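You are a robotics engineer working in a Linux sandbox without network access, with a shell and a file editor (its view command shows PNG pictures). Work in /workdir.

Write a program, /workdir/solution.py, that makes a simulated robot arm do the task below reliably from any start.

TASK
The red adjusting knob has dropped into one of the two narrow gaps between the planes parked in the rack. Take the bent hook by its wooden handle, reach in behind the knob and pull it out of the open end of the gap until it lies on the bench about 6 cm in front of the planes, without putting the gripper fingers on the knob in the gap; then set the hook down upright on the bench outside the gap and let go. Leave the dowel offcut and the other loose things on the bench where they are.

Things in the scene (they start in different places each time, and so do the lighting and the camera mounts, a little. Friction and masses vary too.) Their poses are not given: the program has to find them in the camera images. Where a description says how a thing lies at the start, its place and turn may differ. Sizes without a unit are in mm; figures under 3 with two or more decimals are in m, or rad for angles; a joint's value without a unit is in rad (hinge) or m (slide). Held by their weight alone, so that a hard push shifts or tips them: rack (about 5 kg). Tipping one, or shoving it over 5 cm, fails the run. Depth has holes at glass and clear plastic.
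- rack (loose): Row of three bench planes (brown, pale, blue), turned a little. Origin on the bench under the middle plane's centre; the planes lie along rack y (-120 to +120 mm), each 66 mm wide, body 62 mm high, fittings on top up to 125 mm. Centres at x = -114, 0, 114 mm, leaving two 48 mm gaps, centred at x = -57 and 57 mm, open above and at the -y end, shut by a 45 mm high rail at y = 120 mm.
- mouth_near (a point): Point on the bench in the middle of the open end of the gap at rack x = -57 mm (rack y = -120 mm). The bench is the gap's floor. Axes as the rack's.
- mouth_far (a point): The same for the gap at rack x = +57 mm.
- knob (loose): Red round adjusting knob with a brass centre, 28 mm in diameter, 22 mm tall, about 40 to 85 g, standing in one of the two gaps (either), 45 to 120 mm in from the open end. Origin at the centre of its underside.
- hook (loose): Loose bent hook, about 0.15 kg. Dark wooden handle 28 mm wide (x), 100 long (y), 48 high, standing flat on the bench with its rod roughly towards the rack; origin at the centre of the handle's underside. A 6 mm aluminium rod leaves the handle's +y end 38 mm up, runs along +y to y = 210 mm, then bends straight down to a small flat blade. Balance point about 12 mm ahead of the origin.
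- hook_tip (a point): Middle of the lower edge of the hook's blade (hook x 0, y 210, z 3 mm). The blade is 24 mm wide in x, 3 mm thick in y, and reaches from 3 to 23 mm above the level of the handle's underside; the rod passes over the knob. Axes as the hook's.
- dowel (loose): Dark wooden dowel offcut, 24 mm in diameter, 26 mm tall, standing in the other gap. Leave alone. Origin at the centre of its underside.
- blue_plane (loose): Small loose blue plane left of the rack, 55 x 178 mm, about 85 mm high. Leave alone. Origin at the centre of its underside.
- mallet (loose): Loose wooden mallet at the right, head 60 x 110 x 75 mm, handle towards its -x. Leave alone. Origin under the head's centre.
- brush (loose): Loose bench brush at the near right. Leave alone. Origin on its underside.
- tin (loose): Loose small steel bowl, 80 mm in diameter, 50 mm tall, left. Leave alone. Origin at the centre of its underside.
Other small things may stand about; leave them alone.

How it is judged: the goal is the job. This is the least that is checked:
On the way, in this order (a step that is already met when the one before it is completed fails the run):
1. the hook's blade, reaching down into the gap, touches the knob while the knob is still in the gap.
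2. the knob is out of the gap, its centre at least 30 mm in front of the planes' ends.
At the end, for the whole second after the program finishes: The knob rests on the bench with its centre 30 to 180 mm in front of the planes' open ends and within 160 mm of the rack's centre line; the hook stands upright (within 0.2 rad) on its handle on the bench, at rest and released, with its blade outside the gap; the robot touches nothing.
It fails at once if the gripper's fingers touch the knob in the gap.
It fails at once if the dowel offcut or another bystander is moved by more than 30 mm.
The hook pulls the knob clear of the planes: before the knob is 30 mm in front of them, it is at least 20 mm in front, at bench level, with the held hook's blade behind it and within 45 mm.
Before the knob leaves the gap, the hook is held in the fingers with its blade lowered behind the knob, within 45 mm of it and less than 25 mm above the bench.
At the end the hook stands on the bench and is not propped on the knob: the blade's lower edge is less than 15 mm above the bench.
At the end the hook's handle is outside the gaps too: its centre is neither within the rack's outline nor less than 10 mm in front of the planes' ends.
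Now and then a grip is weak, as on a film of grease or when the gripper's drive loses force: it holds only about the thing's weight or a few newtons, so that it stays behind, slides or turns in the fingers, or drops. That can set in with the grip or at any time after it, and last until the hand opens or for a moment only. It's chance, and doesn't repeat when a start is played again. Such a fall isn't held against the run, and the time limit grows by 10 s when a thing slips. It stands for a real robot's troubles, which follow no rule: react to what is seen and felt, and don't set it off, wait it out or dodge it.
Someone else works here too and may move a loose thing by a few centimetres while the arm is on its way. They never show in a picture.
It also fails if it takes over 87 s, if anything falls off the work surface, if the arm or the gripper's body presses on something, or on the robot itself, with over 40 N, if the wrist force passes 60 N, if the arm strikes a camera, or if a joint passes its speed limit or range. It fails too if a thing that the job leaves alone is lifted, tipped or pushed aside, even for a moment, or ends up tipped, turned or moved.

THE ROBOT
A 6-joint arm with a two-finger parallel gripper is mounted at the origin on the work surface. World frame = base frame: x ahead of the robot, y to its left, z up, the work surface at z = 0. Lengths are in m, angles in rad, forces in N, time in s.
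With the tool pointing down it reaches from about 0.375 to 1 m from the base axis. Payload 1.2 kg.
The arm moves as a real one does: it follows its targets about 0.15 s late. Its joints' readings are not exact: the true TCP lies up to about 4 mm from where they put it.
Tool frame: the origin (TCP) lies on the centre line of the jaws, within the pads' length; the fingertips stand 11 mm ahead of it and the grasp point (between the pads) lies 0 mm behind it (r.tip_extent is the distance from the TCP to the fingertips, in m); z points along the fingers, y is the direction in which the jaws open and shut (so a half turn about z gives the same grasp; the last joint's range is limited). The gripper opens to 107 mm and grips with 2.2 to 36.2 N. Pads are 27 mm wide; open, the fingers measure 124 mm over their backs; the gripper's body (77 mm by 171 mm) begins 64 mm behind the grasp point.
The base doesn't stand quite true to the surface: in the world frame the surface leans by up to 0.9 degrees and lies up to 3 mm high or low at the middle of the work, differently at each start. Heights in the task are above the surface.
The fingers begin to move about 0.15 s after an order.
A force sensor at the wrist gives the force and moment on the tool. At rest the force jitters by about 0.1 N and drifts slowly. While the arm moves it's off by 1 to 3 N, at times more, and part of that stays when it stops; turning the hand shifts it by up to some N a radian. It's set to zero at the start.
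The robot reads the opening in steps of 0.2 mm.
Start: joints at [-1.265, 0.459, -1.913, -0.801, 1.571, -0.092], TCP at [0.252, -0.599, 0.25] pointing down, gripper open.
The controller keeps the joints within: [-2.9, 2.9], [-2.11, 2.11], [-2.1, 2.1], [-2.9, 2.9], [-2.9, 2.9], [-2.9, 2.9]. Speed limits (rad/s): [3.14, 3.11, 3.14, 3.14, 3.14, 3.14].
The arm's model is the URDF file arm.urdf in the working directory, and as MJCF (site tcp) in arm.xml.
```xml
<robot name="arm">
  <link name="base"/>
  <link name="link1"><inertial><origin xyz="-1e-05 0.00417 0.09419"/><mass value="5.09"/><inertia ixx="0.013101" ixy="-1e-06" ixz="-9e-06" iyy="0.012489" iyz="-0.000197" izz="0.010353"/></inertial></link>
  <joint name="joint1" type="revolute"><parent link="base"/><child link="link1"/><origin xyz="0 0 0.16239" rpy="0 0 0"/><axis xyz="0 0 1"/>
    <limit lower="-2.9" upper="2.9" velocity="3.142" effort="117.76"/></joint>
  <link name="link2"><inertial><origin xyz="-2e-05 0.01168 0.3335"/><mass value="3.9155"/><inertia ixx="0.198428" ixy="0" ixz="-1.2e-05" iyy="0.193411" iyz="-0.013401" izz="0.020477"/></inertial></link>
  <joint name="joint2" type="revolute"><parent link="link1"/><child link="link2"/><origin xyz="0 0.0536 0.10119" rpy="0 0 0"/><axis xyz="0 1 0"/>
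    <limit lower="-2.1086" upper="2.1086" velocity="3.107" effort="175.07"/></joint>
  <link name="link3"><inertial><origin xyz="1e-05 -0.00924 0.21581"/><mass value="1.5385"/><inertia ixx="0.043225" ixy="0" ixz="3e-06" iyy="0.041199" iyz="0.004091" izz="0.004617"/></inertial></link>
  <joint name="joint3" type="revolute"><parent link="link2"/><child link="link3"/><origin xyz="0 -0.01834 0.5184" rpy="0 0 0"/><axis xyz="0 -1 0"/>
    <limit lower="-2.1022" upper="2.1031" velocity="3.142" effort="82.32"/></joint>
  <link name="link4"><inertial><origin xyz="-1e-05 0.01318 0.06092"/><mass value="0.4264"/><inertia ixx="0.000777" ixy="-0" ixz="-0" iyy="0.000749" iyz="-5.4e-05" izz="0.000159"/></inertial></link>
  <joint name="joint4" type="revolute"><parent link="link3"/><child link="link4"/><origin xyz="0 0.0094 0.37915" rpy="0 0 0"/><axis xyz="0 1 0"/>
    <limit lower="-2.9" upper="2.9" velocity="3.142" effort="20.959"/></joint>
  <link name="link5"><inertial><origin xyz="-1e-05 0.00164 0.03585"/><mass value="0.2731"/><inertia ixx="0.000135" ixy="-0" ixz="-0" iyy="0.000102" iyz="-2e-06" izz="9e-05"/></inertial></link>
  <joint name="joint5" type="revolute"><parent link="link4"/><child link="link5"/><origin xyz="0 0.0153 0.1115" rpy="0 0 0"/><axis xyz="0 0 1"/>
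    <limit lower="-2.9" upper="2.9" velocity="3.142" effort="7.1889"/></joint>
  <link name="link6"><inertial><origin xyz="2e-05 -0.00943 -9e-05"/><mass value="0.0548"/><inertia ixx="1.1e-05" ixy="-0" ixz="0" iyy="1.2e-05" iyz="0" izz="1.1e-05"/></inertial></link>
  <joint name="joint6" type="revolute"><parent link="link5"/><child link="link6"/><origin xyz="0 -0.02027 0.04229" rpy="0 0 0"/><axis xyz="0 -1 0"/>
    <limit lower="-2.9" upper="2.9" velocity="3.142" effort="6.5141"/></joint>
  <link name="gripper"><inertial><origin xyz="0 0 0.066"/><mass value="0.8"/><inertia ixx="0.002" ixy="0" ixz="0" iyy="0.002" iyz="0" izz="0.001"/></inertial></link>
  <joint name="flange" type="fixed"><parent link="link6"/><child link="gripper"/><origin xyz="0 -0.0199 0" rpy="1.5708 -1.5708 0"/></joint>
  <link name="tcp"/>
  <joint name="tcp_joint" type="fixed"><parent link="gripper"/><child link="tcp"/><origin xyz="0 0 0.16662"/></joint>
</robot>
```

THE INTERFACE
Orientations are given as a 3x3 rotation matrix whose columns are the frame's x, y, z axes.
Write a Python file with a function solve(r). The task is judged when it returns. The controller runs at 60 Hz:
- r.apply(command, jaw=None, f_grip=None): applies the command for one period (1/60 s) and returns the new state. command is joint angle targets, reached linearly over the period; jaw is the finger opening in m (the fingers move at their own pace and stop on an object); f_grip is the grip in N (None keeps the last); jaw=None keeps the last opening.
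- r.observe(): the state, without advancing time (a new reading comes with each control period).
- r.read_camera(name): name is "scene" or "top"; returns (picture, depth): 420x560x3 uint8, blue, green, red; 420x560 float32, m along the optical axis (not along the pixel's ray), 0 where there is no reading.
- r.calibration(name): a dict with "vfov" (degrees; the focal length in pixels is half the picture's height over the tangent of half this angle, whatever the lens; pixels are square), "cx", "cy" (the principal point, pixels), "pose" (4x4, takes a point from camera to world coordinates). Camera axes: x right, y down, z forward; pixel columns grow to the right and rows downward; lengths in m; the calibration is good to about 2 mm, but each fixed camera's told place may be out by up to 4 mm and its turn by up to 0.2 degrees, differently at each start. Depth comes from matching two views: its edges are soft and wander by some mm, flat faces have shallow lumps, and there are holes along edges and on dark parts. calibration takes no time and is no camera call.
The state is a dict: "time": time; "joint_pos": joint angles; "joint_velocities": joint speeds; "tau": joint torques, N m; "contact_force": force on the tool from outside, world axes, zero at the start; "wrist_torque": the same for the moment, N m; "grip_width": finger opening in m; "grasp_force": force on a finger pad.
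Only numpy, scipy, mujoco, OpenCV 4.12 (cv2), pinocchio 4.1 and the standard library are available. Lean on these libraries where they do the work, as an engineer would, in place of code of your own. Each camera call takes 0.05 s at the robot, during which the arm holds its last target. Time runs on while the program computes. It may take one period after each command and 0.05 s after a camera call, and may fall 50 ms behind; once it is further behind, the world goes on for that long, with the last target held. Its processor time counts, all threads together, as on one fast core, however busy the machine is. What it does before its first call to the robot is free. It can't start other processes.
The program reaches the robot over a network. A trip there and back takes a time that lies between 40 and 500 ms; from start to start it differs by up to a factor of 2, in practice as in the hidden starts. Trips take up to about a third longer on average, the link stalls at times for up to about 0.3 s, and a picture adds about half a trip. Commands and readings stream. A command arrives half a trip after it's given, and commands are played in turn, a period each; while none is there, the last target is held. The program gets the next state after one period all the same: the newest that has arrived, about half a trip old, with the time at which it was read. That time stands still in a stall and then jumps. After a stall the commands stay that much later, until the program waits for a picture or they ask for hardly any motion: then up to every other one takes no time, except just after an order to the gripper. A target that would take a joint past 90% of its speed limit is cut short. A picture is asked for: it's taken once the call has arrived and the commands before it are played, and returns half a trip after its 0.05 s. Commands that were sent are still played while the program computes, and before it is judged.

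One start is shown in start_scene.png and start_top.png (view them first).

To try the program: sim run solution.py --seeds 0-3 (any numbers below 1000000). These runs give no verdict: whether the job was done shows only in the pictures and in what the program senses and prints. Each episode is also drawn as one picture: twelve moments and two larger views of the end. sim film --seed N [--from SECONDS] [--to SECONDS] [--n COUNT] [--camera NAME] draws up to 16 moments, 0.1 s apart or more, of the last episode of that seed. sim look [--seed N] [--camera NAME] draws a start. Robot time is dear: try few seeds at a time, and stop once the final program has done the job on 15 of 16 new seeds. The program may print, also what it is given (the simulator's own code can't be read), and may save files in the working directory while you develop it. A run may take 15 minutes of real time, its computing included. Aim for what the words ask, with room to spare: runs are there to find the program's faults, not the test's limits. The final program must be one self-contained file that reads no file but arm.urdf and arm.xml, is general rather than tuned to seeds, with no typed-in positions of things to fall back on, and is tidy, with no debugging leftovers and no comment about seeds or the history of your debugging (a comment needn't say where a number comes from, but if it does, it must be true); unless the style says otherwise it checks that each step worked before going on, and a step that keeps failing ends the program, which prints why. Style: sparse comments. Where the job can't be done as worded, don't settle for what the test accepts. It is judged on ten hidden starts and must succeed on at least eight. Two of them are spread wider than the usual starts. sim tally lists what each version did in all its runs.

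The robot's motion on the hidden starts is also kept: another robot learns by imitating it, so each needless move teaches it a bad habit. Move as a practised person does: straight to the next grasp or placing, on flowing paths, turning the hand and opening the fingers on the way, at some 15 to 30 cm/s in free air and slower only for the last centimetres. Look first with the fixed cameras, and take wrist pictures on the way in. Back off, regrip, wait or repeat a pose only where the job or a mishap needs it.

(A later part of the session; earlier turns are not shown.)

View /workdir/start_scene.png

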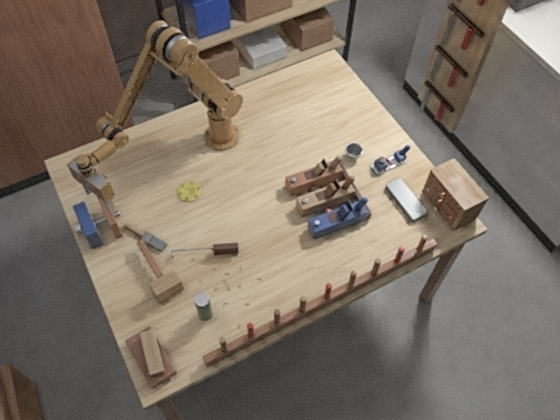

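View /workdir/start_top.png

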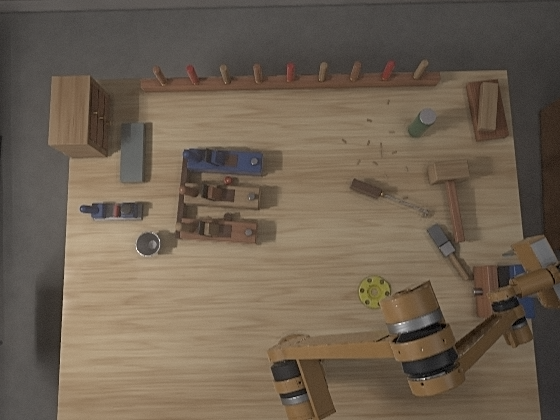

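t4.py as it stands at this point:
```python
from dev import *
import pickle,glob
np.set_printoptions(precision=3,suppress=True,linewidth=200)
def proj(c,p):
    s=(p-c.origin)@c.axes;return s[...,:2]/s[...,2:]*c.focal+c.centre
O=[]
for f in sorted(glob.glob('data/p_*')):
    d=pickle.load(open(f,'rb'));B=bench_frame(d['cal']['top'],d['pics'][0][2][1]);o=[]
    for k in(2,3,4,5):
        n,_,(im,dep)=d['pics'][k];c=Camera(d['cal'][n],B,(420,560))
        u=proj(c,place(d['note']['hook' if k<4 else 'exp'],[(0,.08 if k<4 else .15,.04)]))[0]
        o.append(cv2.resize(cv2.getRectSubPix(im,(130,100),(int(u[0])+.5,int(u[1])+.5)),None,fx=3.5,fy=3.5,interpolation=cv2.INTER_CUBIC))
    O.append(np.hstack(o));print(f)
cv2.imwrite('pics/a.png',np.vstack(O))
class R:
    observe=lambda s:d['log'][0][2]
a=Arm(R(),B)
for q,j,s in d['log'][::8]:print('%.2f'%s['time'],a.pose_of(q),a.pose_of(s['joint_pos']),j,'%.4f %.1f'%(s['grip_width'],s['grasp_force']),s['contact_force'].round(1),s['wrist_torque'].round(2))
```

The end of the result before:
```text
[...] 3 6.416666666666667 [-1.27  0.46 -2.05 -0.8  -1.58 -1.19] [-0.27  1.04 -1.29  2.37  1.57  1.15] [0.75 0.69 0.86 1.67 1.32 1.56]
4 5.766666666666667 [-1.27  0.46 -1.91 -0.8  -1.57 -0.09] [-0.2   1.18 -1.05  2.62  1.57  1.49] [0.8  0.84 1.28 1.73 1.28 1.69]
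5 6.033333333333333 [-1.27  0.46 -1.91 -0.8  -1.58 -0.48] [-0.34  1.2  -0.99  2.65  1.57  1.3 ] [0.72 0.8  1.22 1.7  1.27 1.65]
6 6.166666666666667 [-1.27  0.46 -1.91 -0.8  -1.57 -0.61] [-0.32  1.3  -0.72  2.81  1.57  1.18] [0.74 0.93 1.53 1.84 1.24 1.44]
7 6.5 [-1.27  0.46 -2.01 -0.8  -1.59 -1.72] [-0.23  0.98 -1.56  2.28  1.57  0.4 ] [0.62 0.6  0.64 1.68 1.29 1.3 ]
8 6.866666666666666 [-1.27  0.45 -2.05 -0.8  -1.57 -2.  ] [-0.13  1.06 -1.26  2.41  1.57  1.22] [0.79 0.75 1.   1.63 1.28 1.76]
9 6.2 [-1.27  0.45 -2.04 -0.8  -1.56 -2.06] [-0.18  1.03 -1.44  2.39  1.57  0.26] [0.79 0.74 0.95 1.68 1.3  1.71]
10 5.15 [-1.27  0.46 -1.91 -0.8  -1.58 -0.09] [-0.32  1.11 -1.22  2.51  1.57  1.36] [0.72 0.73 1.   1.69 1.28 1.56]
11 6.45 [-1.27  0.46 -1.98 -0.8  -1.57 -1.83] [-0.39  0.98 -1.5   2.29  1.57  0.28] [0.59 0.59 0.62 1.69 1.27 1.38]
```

```bash
cd /workdir; for s in 0 2 6 8; do sim run dev.py --seeds $s; done; python3 t4.py
```

View /workdir/pics/a.png

```text
seed 0: ran (11.44 s, 0.31 s of it while the program computed)
  peaks (forces smoothed over 0.04 s; joint_speed as a share of its limit): {'wrist_N': 3.29, 'joint_speed': 0.52}
  printed:
    [ 0.4685 -0.2612  0.      1.6273] [-0.0054  0.0017  0.      0.    ] [[ 0.4685 -0.2612  0.032   1.6273]
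     [ 0.5616 -0.2372  0.032   0.3818]
     [ 0.5547 -0.2132  0.032  -0.152 ]] -1.5142634015954641
    rec 264969
seed 0 drawn, picture: /workdir/pics/film_18_0.png
1 run
seed 2: ran (11.12 s, 0.3 s of it while the program computed)
  peaks (forces smoothed over 0.04 s; joint_speed as a share of its limit): {'wrist_N': 8.75, 'joint_speed': 0.53}; upsets: ['hook was moved 19 mm at 3.8 s']
  printed:
    [ 0.6    -0.2658  0.      0.082 ] [-0.0017  0.0028  0.      0.    ] [[ 0.6    -0.2658  0.032   0.082 ]
     [ 0.572  -0.2051  0.032  -0.0185]
     [ 0.544  -0.1444  0.032  -0.119 ]] -3.0595926535897933
    rec 255230
seed 2 drawn, picture: /workdir/pics/film_19_2.png
1 run
seed 6: ran (11.37 s, 0.32 s of it while the program computed)
  peaks (forces smoothed over 0.04 s; joint_speed as a share of its limit): {'wrist_N': 2.5, 'joint_speed': 0.58}
  printed:
    [ 0.6682 -0.1722  0.      1.8399] [0.0014 0.0002 0.     0.    ] [[ 0.6682 -0.1722  0.032   1.8399]
     [ 0.5116 -0.1607  0.032   0.5289]
     [ 0.4549 -0.1493  0.032  -0.033 ]] -1.3017304763960311
    rec 302609
seed 6 drawn, picture: /workdir/pics/film_20_6.png
1 run
seed 8: ran (14.05 s, 0.27 s of it while the program computed)
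  peaks (forces smoothed over 0.04 s; joint_speed as a share of its limit): {'wrist_N': 4.08, 'joint_speed': 0.53}; upsets: ['hook was moved 16 mm at 4.5 s']
  printed:
    [ 0.5283 -0.002   0.      3.3581] [ 0.0045 -0.0018  0.      0.    ] [[ 0.5283 -0.002   0.032   3.3581]
     [ 0.5431 -0.1232  0.032   4.8632]
     [ 0.5579 -0.1443  0.032   6.3682]] -2.9250597283903605
    rec 288368
seed 8 drawn, picture: /workdir/pics/film_21_8.png
1 run
data/p_255230.pkl
data/p_264969.pkl
data/p_288368.pkl
data/p_302609.pkl
1.04 [ 0.249 -0.599  0.245 -2.744] [ 0.249 -0.599  0.245 -2.744] 0.068 0.1068 0.0 [-0.1  0.  -0. ] [ 0.01  0.   -0.  ]
1.18 [ 0.25  -0.598  0.245 -2.736] [ 0.249 -0.599  0.245 -2.744] 0.068 0.1068 0.0 [0.1 0.1 0.1] [-0.01  0.   -0.  ]
1.31 [ 0.26  -0.589  0.245 -2.686] [ 0.249 -0.599  0.245 -2.744] 0.068 0.1068 0.0 [-0.  -0.1  0. ] [-0. -0. -0.]
1.43 [ 0.278 -0.57   0.248 -2.58 ] [ 0.249 -0.599  0.245 -2.744] 0.068 0.1064 0.0 [-0.2  0.   0. ] [-0.02  0.01  0.  ]
1.57 [ 0.299 -0.547  0.252 -2.454] [ 0.25  -0.597  0.245 -2.731] 0.068 0.0841 0.0 [-0.7 -0.5  0.7] [-0.02  0.04 -0.  ]
1.71 [ 0.32  -0.524  0.256 -2.329] [ 0.259 -0.587  0.246 -2.677] 0.068 0.0691 0.0 [-2.6  0.   0.1] [-0.07  0.   -0.  ]
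1.84 [ 0.341 -0.502  0.259 -2.207] [ 0.277 -0.569  0.249 -2.576] 0.068 0.0680 0.0 [-2.5 -0.7 -0.1] [-0.08 -0.13  0.  ]
1.98 [ 0.362 -0.48   0.261 -2.088] [ 0.298 -0.547  0.253 -2.454] 0.068 0.0680 0.0 [-2.9  0.2  0.4] [-0.08 -0.27 -0.02]
2.11 [ 0.384 -0.458  0.261 -1.976] [ 0.319 -0.524  0.256 -2.33 ] 0.068 0.0680 0.0 [-3.7  0.1  1.2] [-0.06 -0.4  -0.04]
2.25 [ 0.406 -0.436  0.26  -1.871] [ 0.341 -0.5    0.259 -2.2  ] 0.068 0.0680 0.0 [-5.  -0.9  2.2] [ 0.   -0.52 -0.09]
2.38 [ 0.428 -0.414  0.257 -1.775] [ 0.363 -0.478  0.261 -2.082] 0.068 0.0680 0.0 [-6.1 -0.3  2.6] [ 0.08 -0.59 -0.14]
2.52 [ 0.451 -0.392  0.252 -1.69 ] [ 0.385 -0.457  0.262 -1.97 ] 0.068 0.0680 0.0 [-4.3 -2.9  4.6] [ 0.16 -0.61 -0.17]
2.65 [ 0.473 -0.37   0.246 -1.615] [ 0.407 -0.435  0.261 -1.866] 0.068 0.0680 0.0 [-6.1 -3.6  6.2] [ 0.26 -0.6  -0.22]
2.77 [ 0.496 -0.348  0.237 -1.55 ] [ 0.428 -0.415  0.259 -1.777] 0.068 0.0680 0.0 [-5.4 -4.8  6.3] [ 0.34 -0.56 -0.27]
2.91 [ 0.518 -0.326  0.226 -1.496] [ 0.451 -0.394  0.254 -1.691] 0.068 0.0680 0.0 [-5.9 -4.7  5.3] [ 0.39 -0.48 -0.31]
3.04 [ 0.54  -0.303  0.213 -1.45 ] [ 0.474 -0.372  0.248 -1.616] 0.068 0.0680 0.0 [-4.5 -5.1  6.4] [ 0.42 -0.38 -0.32]
3.17 [ 0.562 -0.281  0.199 -1.413] [ 0.497 -0.349  0.239 -1.552] 0.068 0.0680 0.0 [-2.6 -5.3  7.3] [ 0.42 -0.28 -0.33]
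3.31 [ 0.584 -0.258  0.184 -1.382] [ 0.519 -0.327  0.228 -1.497] 0.068 0.0680 0.0 [-2.  -6.8  6.1] [ 0.41 -0.16 -0.34]
3.44 [ 0.606 -0.236  0.168 -1.357] [ 0.542 -0.305  0.215 -1.452] 0.068 0.0680 0.0 [-0.2 -6.8  6.7] [ 0.35 -0.08 -0.33]
3.58 [ 0.627 -0.213  0.151 -1.335] [ 0.564 -0.282  0.201 -1.414] 0.068 0.0680 0.0 [ 0.2 -8.7  5. ] [ 0.3  -0.02 -0.3 ]
3.72 [ 0.648 -0.192  0.136 -1.316] [ 0.588 -0.258  0.185 -1.381] 0.068 0.0680 0.0 [ 1.  -7.9  3.8] [ 0.2   0.02 -0.26]
3.85 [ 0.659 -0.178  0.127 -1.305] [ 0.61  -0.235  0.169 -1.355] 0.068 0.0680 0.0 [ 1.3 -7.2  2.6] [ 0.09  0.04 -0.24]
3.98 [ 0.662 -0.174  0.125 -1.302] [ 0.63  -0.213  0.154 -1.334] 0.068 0.0680 0.0 [ 2.6 -6.8  2. ] [-0.01 -0.01 -0.2 ]
4.96 [ 0.662 -0.174  0.125 -1.302] [ 0.662 -0.174  0.126 -1.302] 0.068 0.0680 0.0 [ 2.1 -7.  -0.2] [-0.2  -0.06 -0.17]
5.09 [ 0.662 -0.174  0.121 -1.302] [ 0.662 -0.174  0.125 -1.302] 0.068 0.0680 0.0 [ 1.9 -7.2 -0.1] [-0.2  -0.05 -0.16]
5.23 [ 0.662 -0.174  0.107 -1.302] [ 0.662 -0.174  0.125 -1.302] 0.068 0.0680 0.0 [ 2.  -7.1 -0.2] [-0.2  -0.06 -0.16]
5.37 [ 0.662 -0.174  0.089 -1.302] [ 0.662 -0.174  0.125 -1.302] 0.068 0.0680 0.0 [ 2.  -7.1  0.2] [-0.21 -0.04 -0.15]
5.49 [ 0.662 -0.174  0.07  -1.302] [ 0.662 -0.174  0.12  -1.302] 0.068 0.0680 0.0 [ 2.6 -7.4  1. ] [-0.2  -0.07 -0.18]
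5.62 [ 0.662 -0.174  0.052 -1.302] [ 0.662 -0.174  0.107 -1.302] 0.068 0.0680 0.0 [ 2.3 -7.   0.7] [-0.21 -0.06 -0.16]
5.76 [ 0.662 -0.174  0.037 -1.302] [ 0.662 -0.174  0.088 -1.302] 0.068 0.0680 0.0 [ 1.2 -6.7  0.3] [-0.18 -0.06 -0.14]
5.89 [ 0.662 -0.174  0.028 -1.302] [ 0.662 -0.174  0.069 -1.302] 0.068 0.0680 0.0 [ 2.7 -7.4 -0.3] [-0.2  -0.07 -0.17]
6.03 [ 0.662 -0.174  0.024 -1.302] [ 0.662 -0.174  0.051 -1.302] 0.068 0.0680 0.0 [ 2.1 -7.6 -0.3] [-0.18 -0.06 -0.16]
6.16 [ 0.662 -0.174  0.023 -1.302] [ 0.662 -0.174  0.037 -1.302] 0.068 0.0680 0.0 [ 2.2 -6.9 -0.4] [-0.2  -0.06 -0.16]
6.30 [ 0.662 -0.174  0.023 -1.302] [ 0.661 -0.174  0.028 -1.302] 0 0.0680 0.0 [ 2.1 -6.9 -0.2] [-0.19 -0.07 -0.16]
6.43 [ 0.662 -0.174  0.023 -1.302] [ 0.662 -0.174  0.024 -1.302] 0 0.0680 0.0 [ 2.  -7.  -0.1] [-0.19 -0.05 -0.16]
6.55 [ 0.662 -0.174  0.023 -1.302] [ 0.662 -0.174  0.024 -1.302] 0 0.0680 0.0 [ 1.9 -7.3 -0.1] [-0.2  -0.05 -0.15]
6.70 [ 0.662 -0.174  0.023 -1.302] [ 0.662 -0.174  0.023 -1.302] 0 0.0520 0.0 [ 2.1 -7.1 -0.3] [-0.2  -0.06 -0.17]
6.83 [ 0.662 -0.174  0.023 -1.302] [ 0.662 -0.174  0.023 -1.302] 0 0.0279 16.0 [ 2.  -6.9  1.3] [-0.17  0.   -0.17]
6.96 [ 0.662 -0.174  0.024 -1.302] [ 0.662 -0.174  0.023 -1.302] 0 0.0279 16.0 [ 2.  -6.8  1.4] [-0.12  0.   -0.15]
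7.09 [ 0.662 -0.174  0.034 -1.302] [ 0.662 -0.174  0.023 -1.302] 0 0.0279 16.0 [ 1.7 -6.7  2. ] [-0.12  0.05 -0.16]
7.22 [ 0.658 -0.174  0.049 -1.335] [ 0.662 -0.174  0.023 -1.302] 0 0.0279 16.0 [ 1.7 -6.7  2.2] [-0.1   0.03 -0.16]
7.37 [ 0.641 -0.172  0.055 -1.474] [ 0.662 -0.174  0.024 -1.302] 0 0.0279 16.0 [ 2.1 -7.1 -1.8] [-0.2  -0.09 -0.17]
7.50 [ 0.617 -0.169  0.055 -1.671] [ 0.661 -0.174  0.034 -1.307] 0 0.0279 16.0 [ 2.5 -7.4 -2. ] [-0.19 -0.09 -0.15]
7.63 [ 0.593 -0.165  0.055 -1.871] [ 0.655 -0.173  0.048 -1.362] 0 0.0279 16.0 [ 3.1 -7.4 -1.4] [-0.22 -0.14 -0.18]
7.77 [ 0.569 -0.162  0.055 -2.071] [ 0.638 -0.171  0.054 -1.503] 0 0.0279 16.0 [ 2.1 -8.1 -0.5] [-0.23 -0.07 -0.21]
7.89 [ 0.547 -0.159  0.055 -2.271] [ 0.617 -0.169  0.055 -1.676] 0 0.0279 16.0 [ 0.5 -8.3 -0.3] [-0.24 -0.05 -0.23]
8.03 [ 0.524 -0.156  0.055 -2.471] [ 0.592 -0.165  0.056 -1.885] 0 0.0279 16.0 [ 0.1 -9.6 -1.8] [-0.25 -0.01 -0.26]
8.16 [ 0.503 -0.153  0.055 -2.671] [ 0.57  -0.163  0.056 -2.072] 0 0.0279 16.0 [-0.7 -9.2 -0.6] [-0.27  0.03 -0.29]
8.30 [ 0.482 -0.149  0.055 -2.871] [ 0.546 -0.159  0.056 -2.284] 0 0.0279 16.0 [ -2.1 -10.   -2.1] [-0.24  0.06 -0.31]
8.43 [ 0.465 -0.145  0.055 -3.06 ] [ 0.525 -0.156  0.056 -2.472] 0 0.0279 16.0 [-2.7 -8.4 -0.8] [-0.26  0.07 -0.33]
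8.56 [ 0.457 -0.142  0.055 -3.162] [ 0.503 -0.153  0.056 -2.672] 0 0.0279 16.0 [-3.2 -8.5 -0.5] [-0.24  0.1  -0.34]
8.68 [ 0.457 -0.141  0.055 -3.175] [ 0.484 -0.149  0.056 -2.859] 0 0.0279 16.0 [-4.7 -9.1 -0.2] [-0.23  0.12 -0.35]
```

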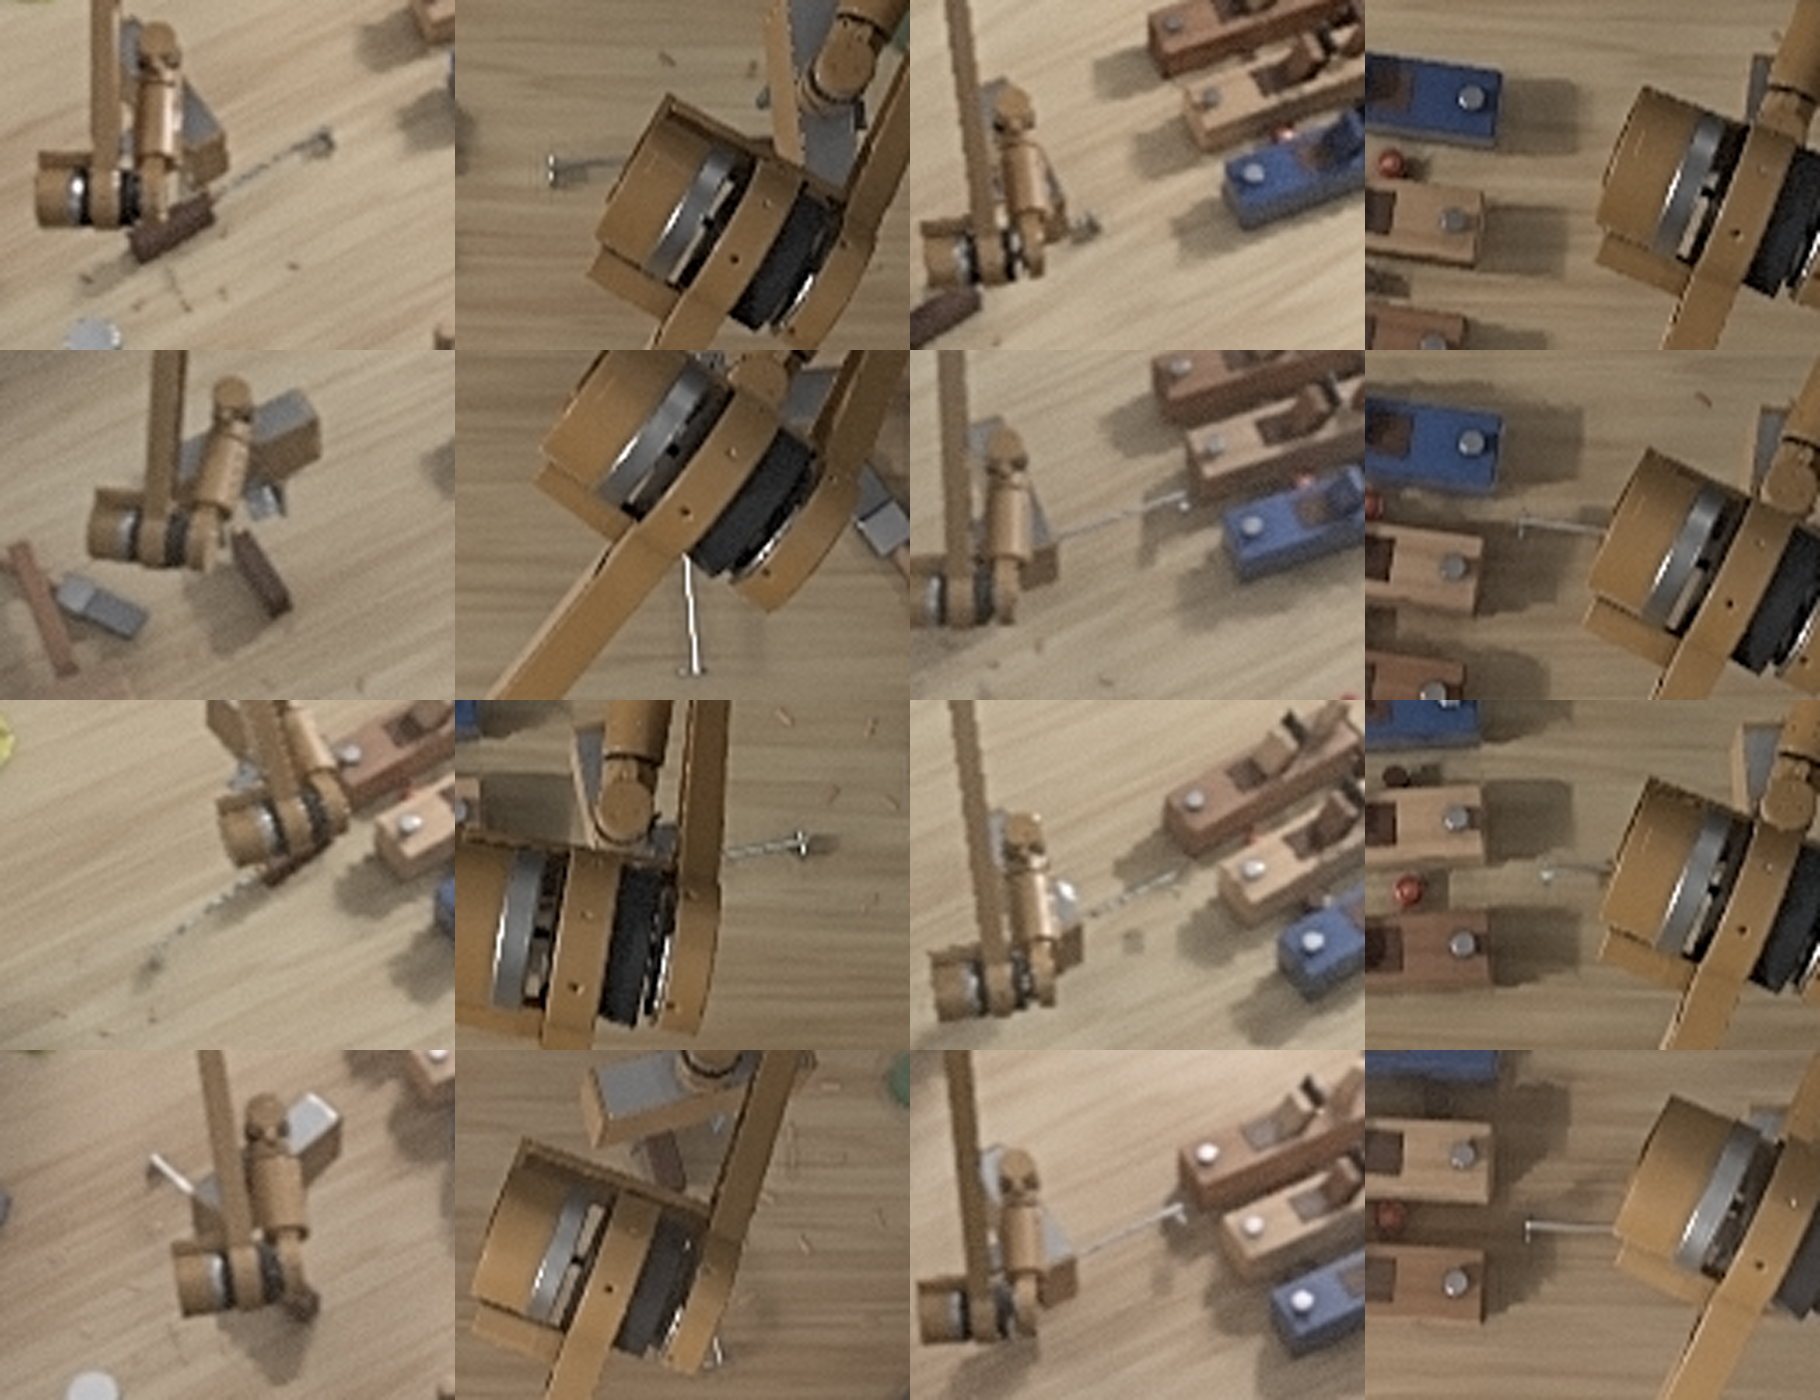

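```bash
cd /workdir; cat > t5.py <<'E'
from dev import *
import pickle,glob
np.set_printoptions(precision=3,suppress=True,linewidth=200)
img=np.zeros((500,1000,3),'u1')
for f,t in(('255230',3.8),('288368',4.5),('264969',0),('302609',0)):
    d=pickle.load(open(f'data/p_{f}.pkl','rb'));B=bench_frame(d['cal']['top'],d['pics'][0][2][1])
    class R:
        observe=lambda s:d['log'][0][2]
    a=Arm(R(),B)
    for q,j,s in d['log'][::3]:
        if abs(s['time']-t)<.35:print(f,s['time'],a.pose_of(s['joint_pos'])[:3]-d['note']['hook'][:3])
    k=d['pics'][2][1];print('last/first',d['log'][k-1][2]['time'],d['log'][k][2]['time'])
    if f=='255230':
      for q,j,s in d['log'][k+40::8]:print('%.2f'%s['time'],a.pose_of(s['joint_pos']),j,'%.4f %.1f'%(s['grip_width'],s['grasp_force']),s['contact_force'].round(1))
    for n,k,(im,dep) in d['pics'][2:6]:
        q=d['log'][k-1][0];a.forward(q);c=d['cal'][n];P=(pixel_rays(c,dep.shape)[1]*dep[...,None])@c['pose'][:3,:3].T+c['pose'][:3,3];P=P[dep>0]
        Rz=Rotation.from_euler('z',q[0]).as_matrix();o=[]
        for b in(3,4):
            L=(P-a.data.xpos[b])@Rz;L=L[(np.hypot(L[:,0],L[:,2])<.09)&(abs(L[:,1])<.25)&(L[:,2]>0)]
            o.append(np.percentile(L,[.5,99.5],axis=0).T.ravel())
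        print(n,*o)
E
python3 t5.py
```

View /workdir/pics/film_19_2.png

```text
255230 3.45 [-0.122 -0.113  0.226]
255230 3.4833 [-0.117 -0.109  0.223]
255230 3.5333 [-0.11  -0.102  0.219]
255230 3.5917 [-0.102 -0.094  0.213]
255230 3.65 [-0.094 -0.086  0.207]
255230 3.7 [-0.087 -0.079  0.202]
255230 3.7417 [-0.081 -0.074  0.197]
255230 3.8 [-0.073 -0.065  0.19 ]
255230 3.85 [-0.066 -0.058  0.184]
255230 3.9 [-0.059 -0.051  0.178]
255230 3.95 [-0.052 -0.044  0.172]
255230 3.9917 [-0.046 -0.038  0.167]
255230 4.0417 [-0.04  -0.031  0.161]
255230 4.0917 [-0.033 -0.024  0.155]
last/first 4.1333 5.125
5.79 [ 0.598 -0.255  0.116 -3.06 ] 0.068 0.0680 0.0 [-3.2  2.6  0.3]
5.93 [ 0.598 -0.255  0.099 -3.06 ] 0.068 0.0680 0.0 [-3.7  1.3 -0.4]
6.06 [ 0.597 -0.255  0.081 -3.06 ] 0.068 0.0680 0.0 [-3.7  2.   0.8]
6.19 [ 0.597 -0.255  0.062 -3.06 ] 0.068 0.0680 0.0 [-3.5  2.3 -0. ]
6.33 [ 0.597 -0.255  0.045 -3.06 ] 0.068 0.0680 0.0 [-3.2  2.5 -0.4]
6.47 [ 0.597 -0.255  0.033 -3.06 ] 0 0.0680 0.0 [-3.3  2.7 -0. ]
6.59 [ 0.597 -0.255  0.027 -3.06 ] 0 0.0680 0.0 [-3.3  2.2 -0.3]
6.72 [ 0.598 -0.255  0.024 -3.06 ] 0 0.0680 0.0 [-3.2  2.5 -0.3]
6.87 [ 0.598 -0.255  0.024 -3.06 ] 0 0.0647 0.0 [-3.1  2.2  0.1]
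6.99 [ 0.598 -0.255  0.023 -3.06 ] 0 0.0419 0.1 [-2.7  2.6  0.3]
7.13 [ 0.598 -0.255  0.023 -3.06 ] 0 0.0285 15.6 [-3.3  2.3  1.8]
7.27 [ 0.598 -0.255  0.023 -3.06 ] 0 0.0281 11.7 [-3.8  1.9  0.9]
7.40 [ 0.598 -0.255  0.023 -3.06 ] 0 0.0279 6.6 [-2.7  2.3  0.7]
7.52 [ 0.598 -0.255  0.023 -3.06 ] 0 0.0279 6.5 [-2.7  2.4  0.5]
7.67 [ 0.598 -0.255  0.025 -3.06 ] 0 0.0279 6.5 [-2.7  2.4 -1.1]
7.80 [ 0.597 -0.254  0.037 -3.062] 0 0.0279 6.5 [-3.2  1.8 -0.4]
7.92 [ 0.593 -0.245  0.049 -3.08 ] 0 0.0279 6.5 [-3.1  1.   0.3]
8.06 [ 0.583 -0.222  0.055 -3.119] 0 0.0125 3.4 [-2.1  1.6  5.3]
scene [-0.078  0.056 -0.012  0.128  0.001  0.069] [-0.087  0.019 -0.077  0.048  0.001  0.059]
top [-0.081  0.073 -0.025  0.126  0.     0.06 ] [-0.084  0.026 -0.083  0.038  0.003  0.064]
scene [-0.041  0.058 -0.018  0.123  0.     0.062] [-0.086  0.032 -0.075  0.04   0.001  0.068]
top [-0.073  0.048 -0.024  0.123  0.001  0.059] [-0.084  0.033 -0.09   0.038  0.002  0.079]
288368 4.15 [-0.07 -0.18  0.21]
288368 4.1917 [-0.065 -0.17   0.206]
288368 4.25 [-0.058 -0.156  0.199]
288368 4.2917 [-0.054 -0.146  0.194]
last/first 4.325 5.8917
scene [-0.038  0.052 -0.03   0.123  0.001  0.053] [-0.087  0.026 -0.091  0.032  0.001  0.064]
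top [-0.055  0.048 -0.028  0.118  0.001  0.057] [-0.085  0.025 -0.088  0.031  0.002  0.075]
scene [-0.05   0.052 -0.019  0.121  0.001  0.044] [-0.086  0.032 -0.081  0.032  0.     0.063]
top [-0.072  0.045 -0.03   0.121  0.     0.056] [-0.086  0.025 -0.091  0.035  0.001  0.074]
last/first 4.0333 4.9333
scene [-0.06   0.036 -0.019  0.125  0.001  0.059] [-0.087  0.015 -0.085  0.031  0.001  0.066]
top [-0.05   0.045 -0.024  0.128  0.001  0.057] [-0.086  0.026 -0.086  0.041  0.002  0.076]
scene [-0.078  0.038 -0.022  0.121  0.001  0.057] [-0.085  0.023 -0.083  0.037  0.001  0.063]
top [-0.073  0.047 -0.023  0.123  0.     0.056] [-0.086  0.031 -0.081  0.041  0.001  0.072]
last/first 4.0583 4.9333
scene [-0.08   0.052 -0.019  0.122  0.001  0.055] [-0.088  0.023 -0.075  0.031  0.     0.046]
top [-0.086  0.083 -0.028  0.121  0.001  0.056] [-0.085  0.024 -0.089  0.032  0.001  0.051]
scene [-0.043  0.049 -0.016  0.113  0.001  0.056] [-0.086  0.034 -0.085  0.038  0.     0.071]
top [-0.059  0.042 -0.031  0.121  0.001  0.055] [-0.086  0.025 -0.091  0.033  0.001  0.083]
```

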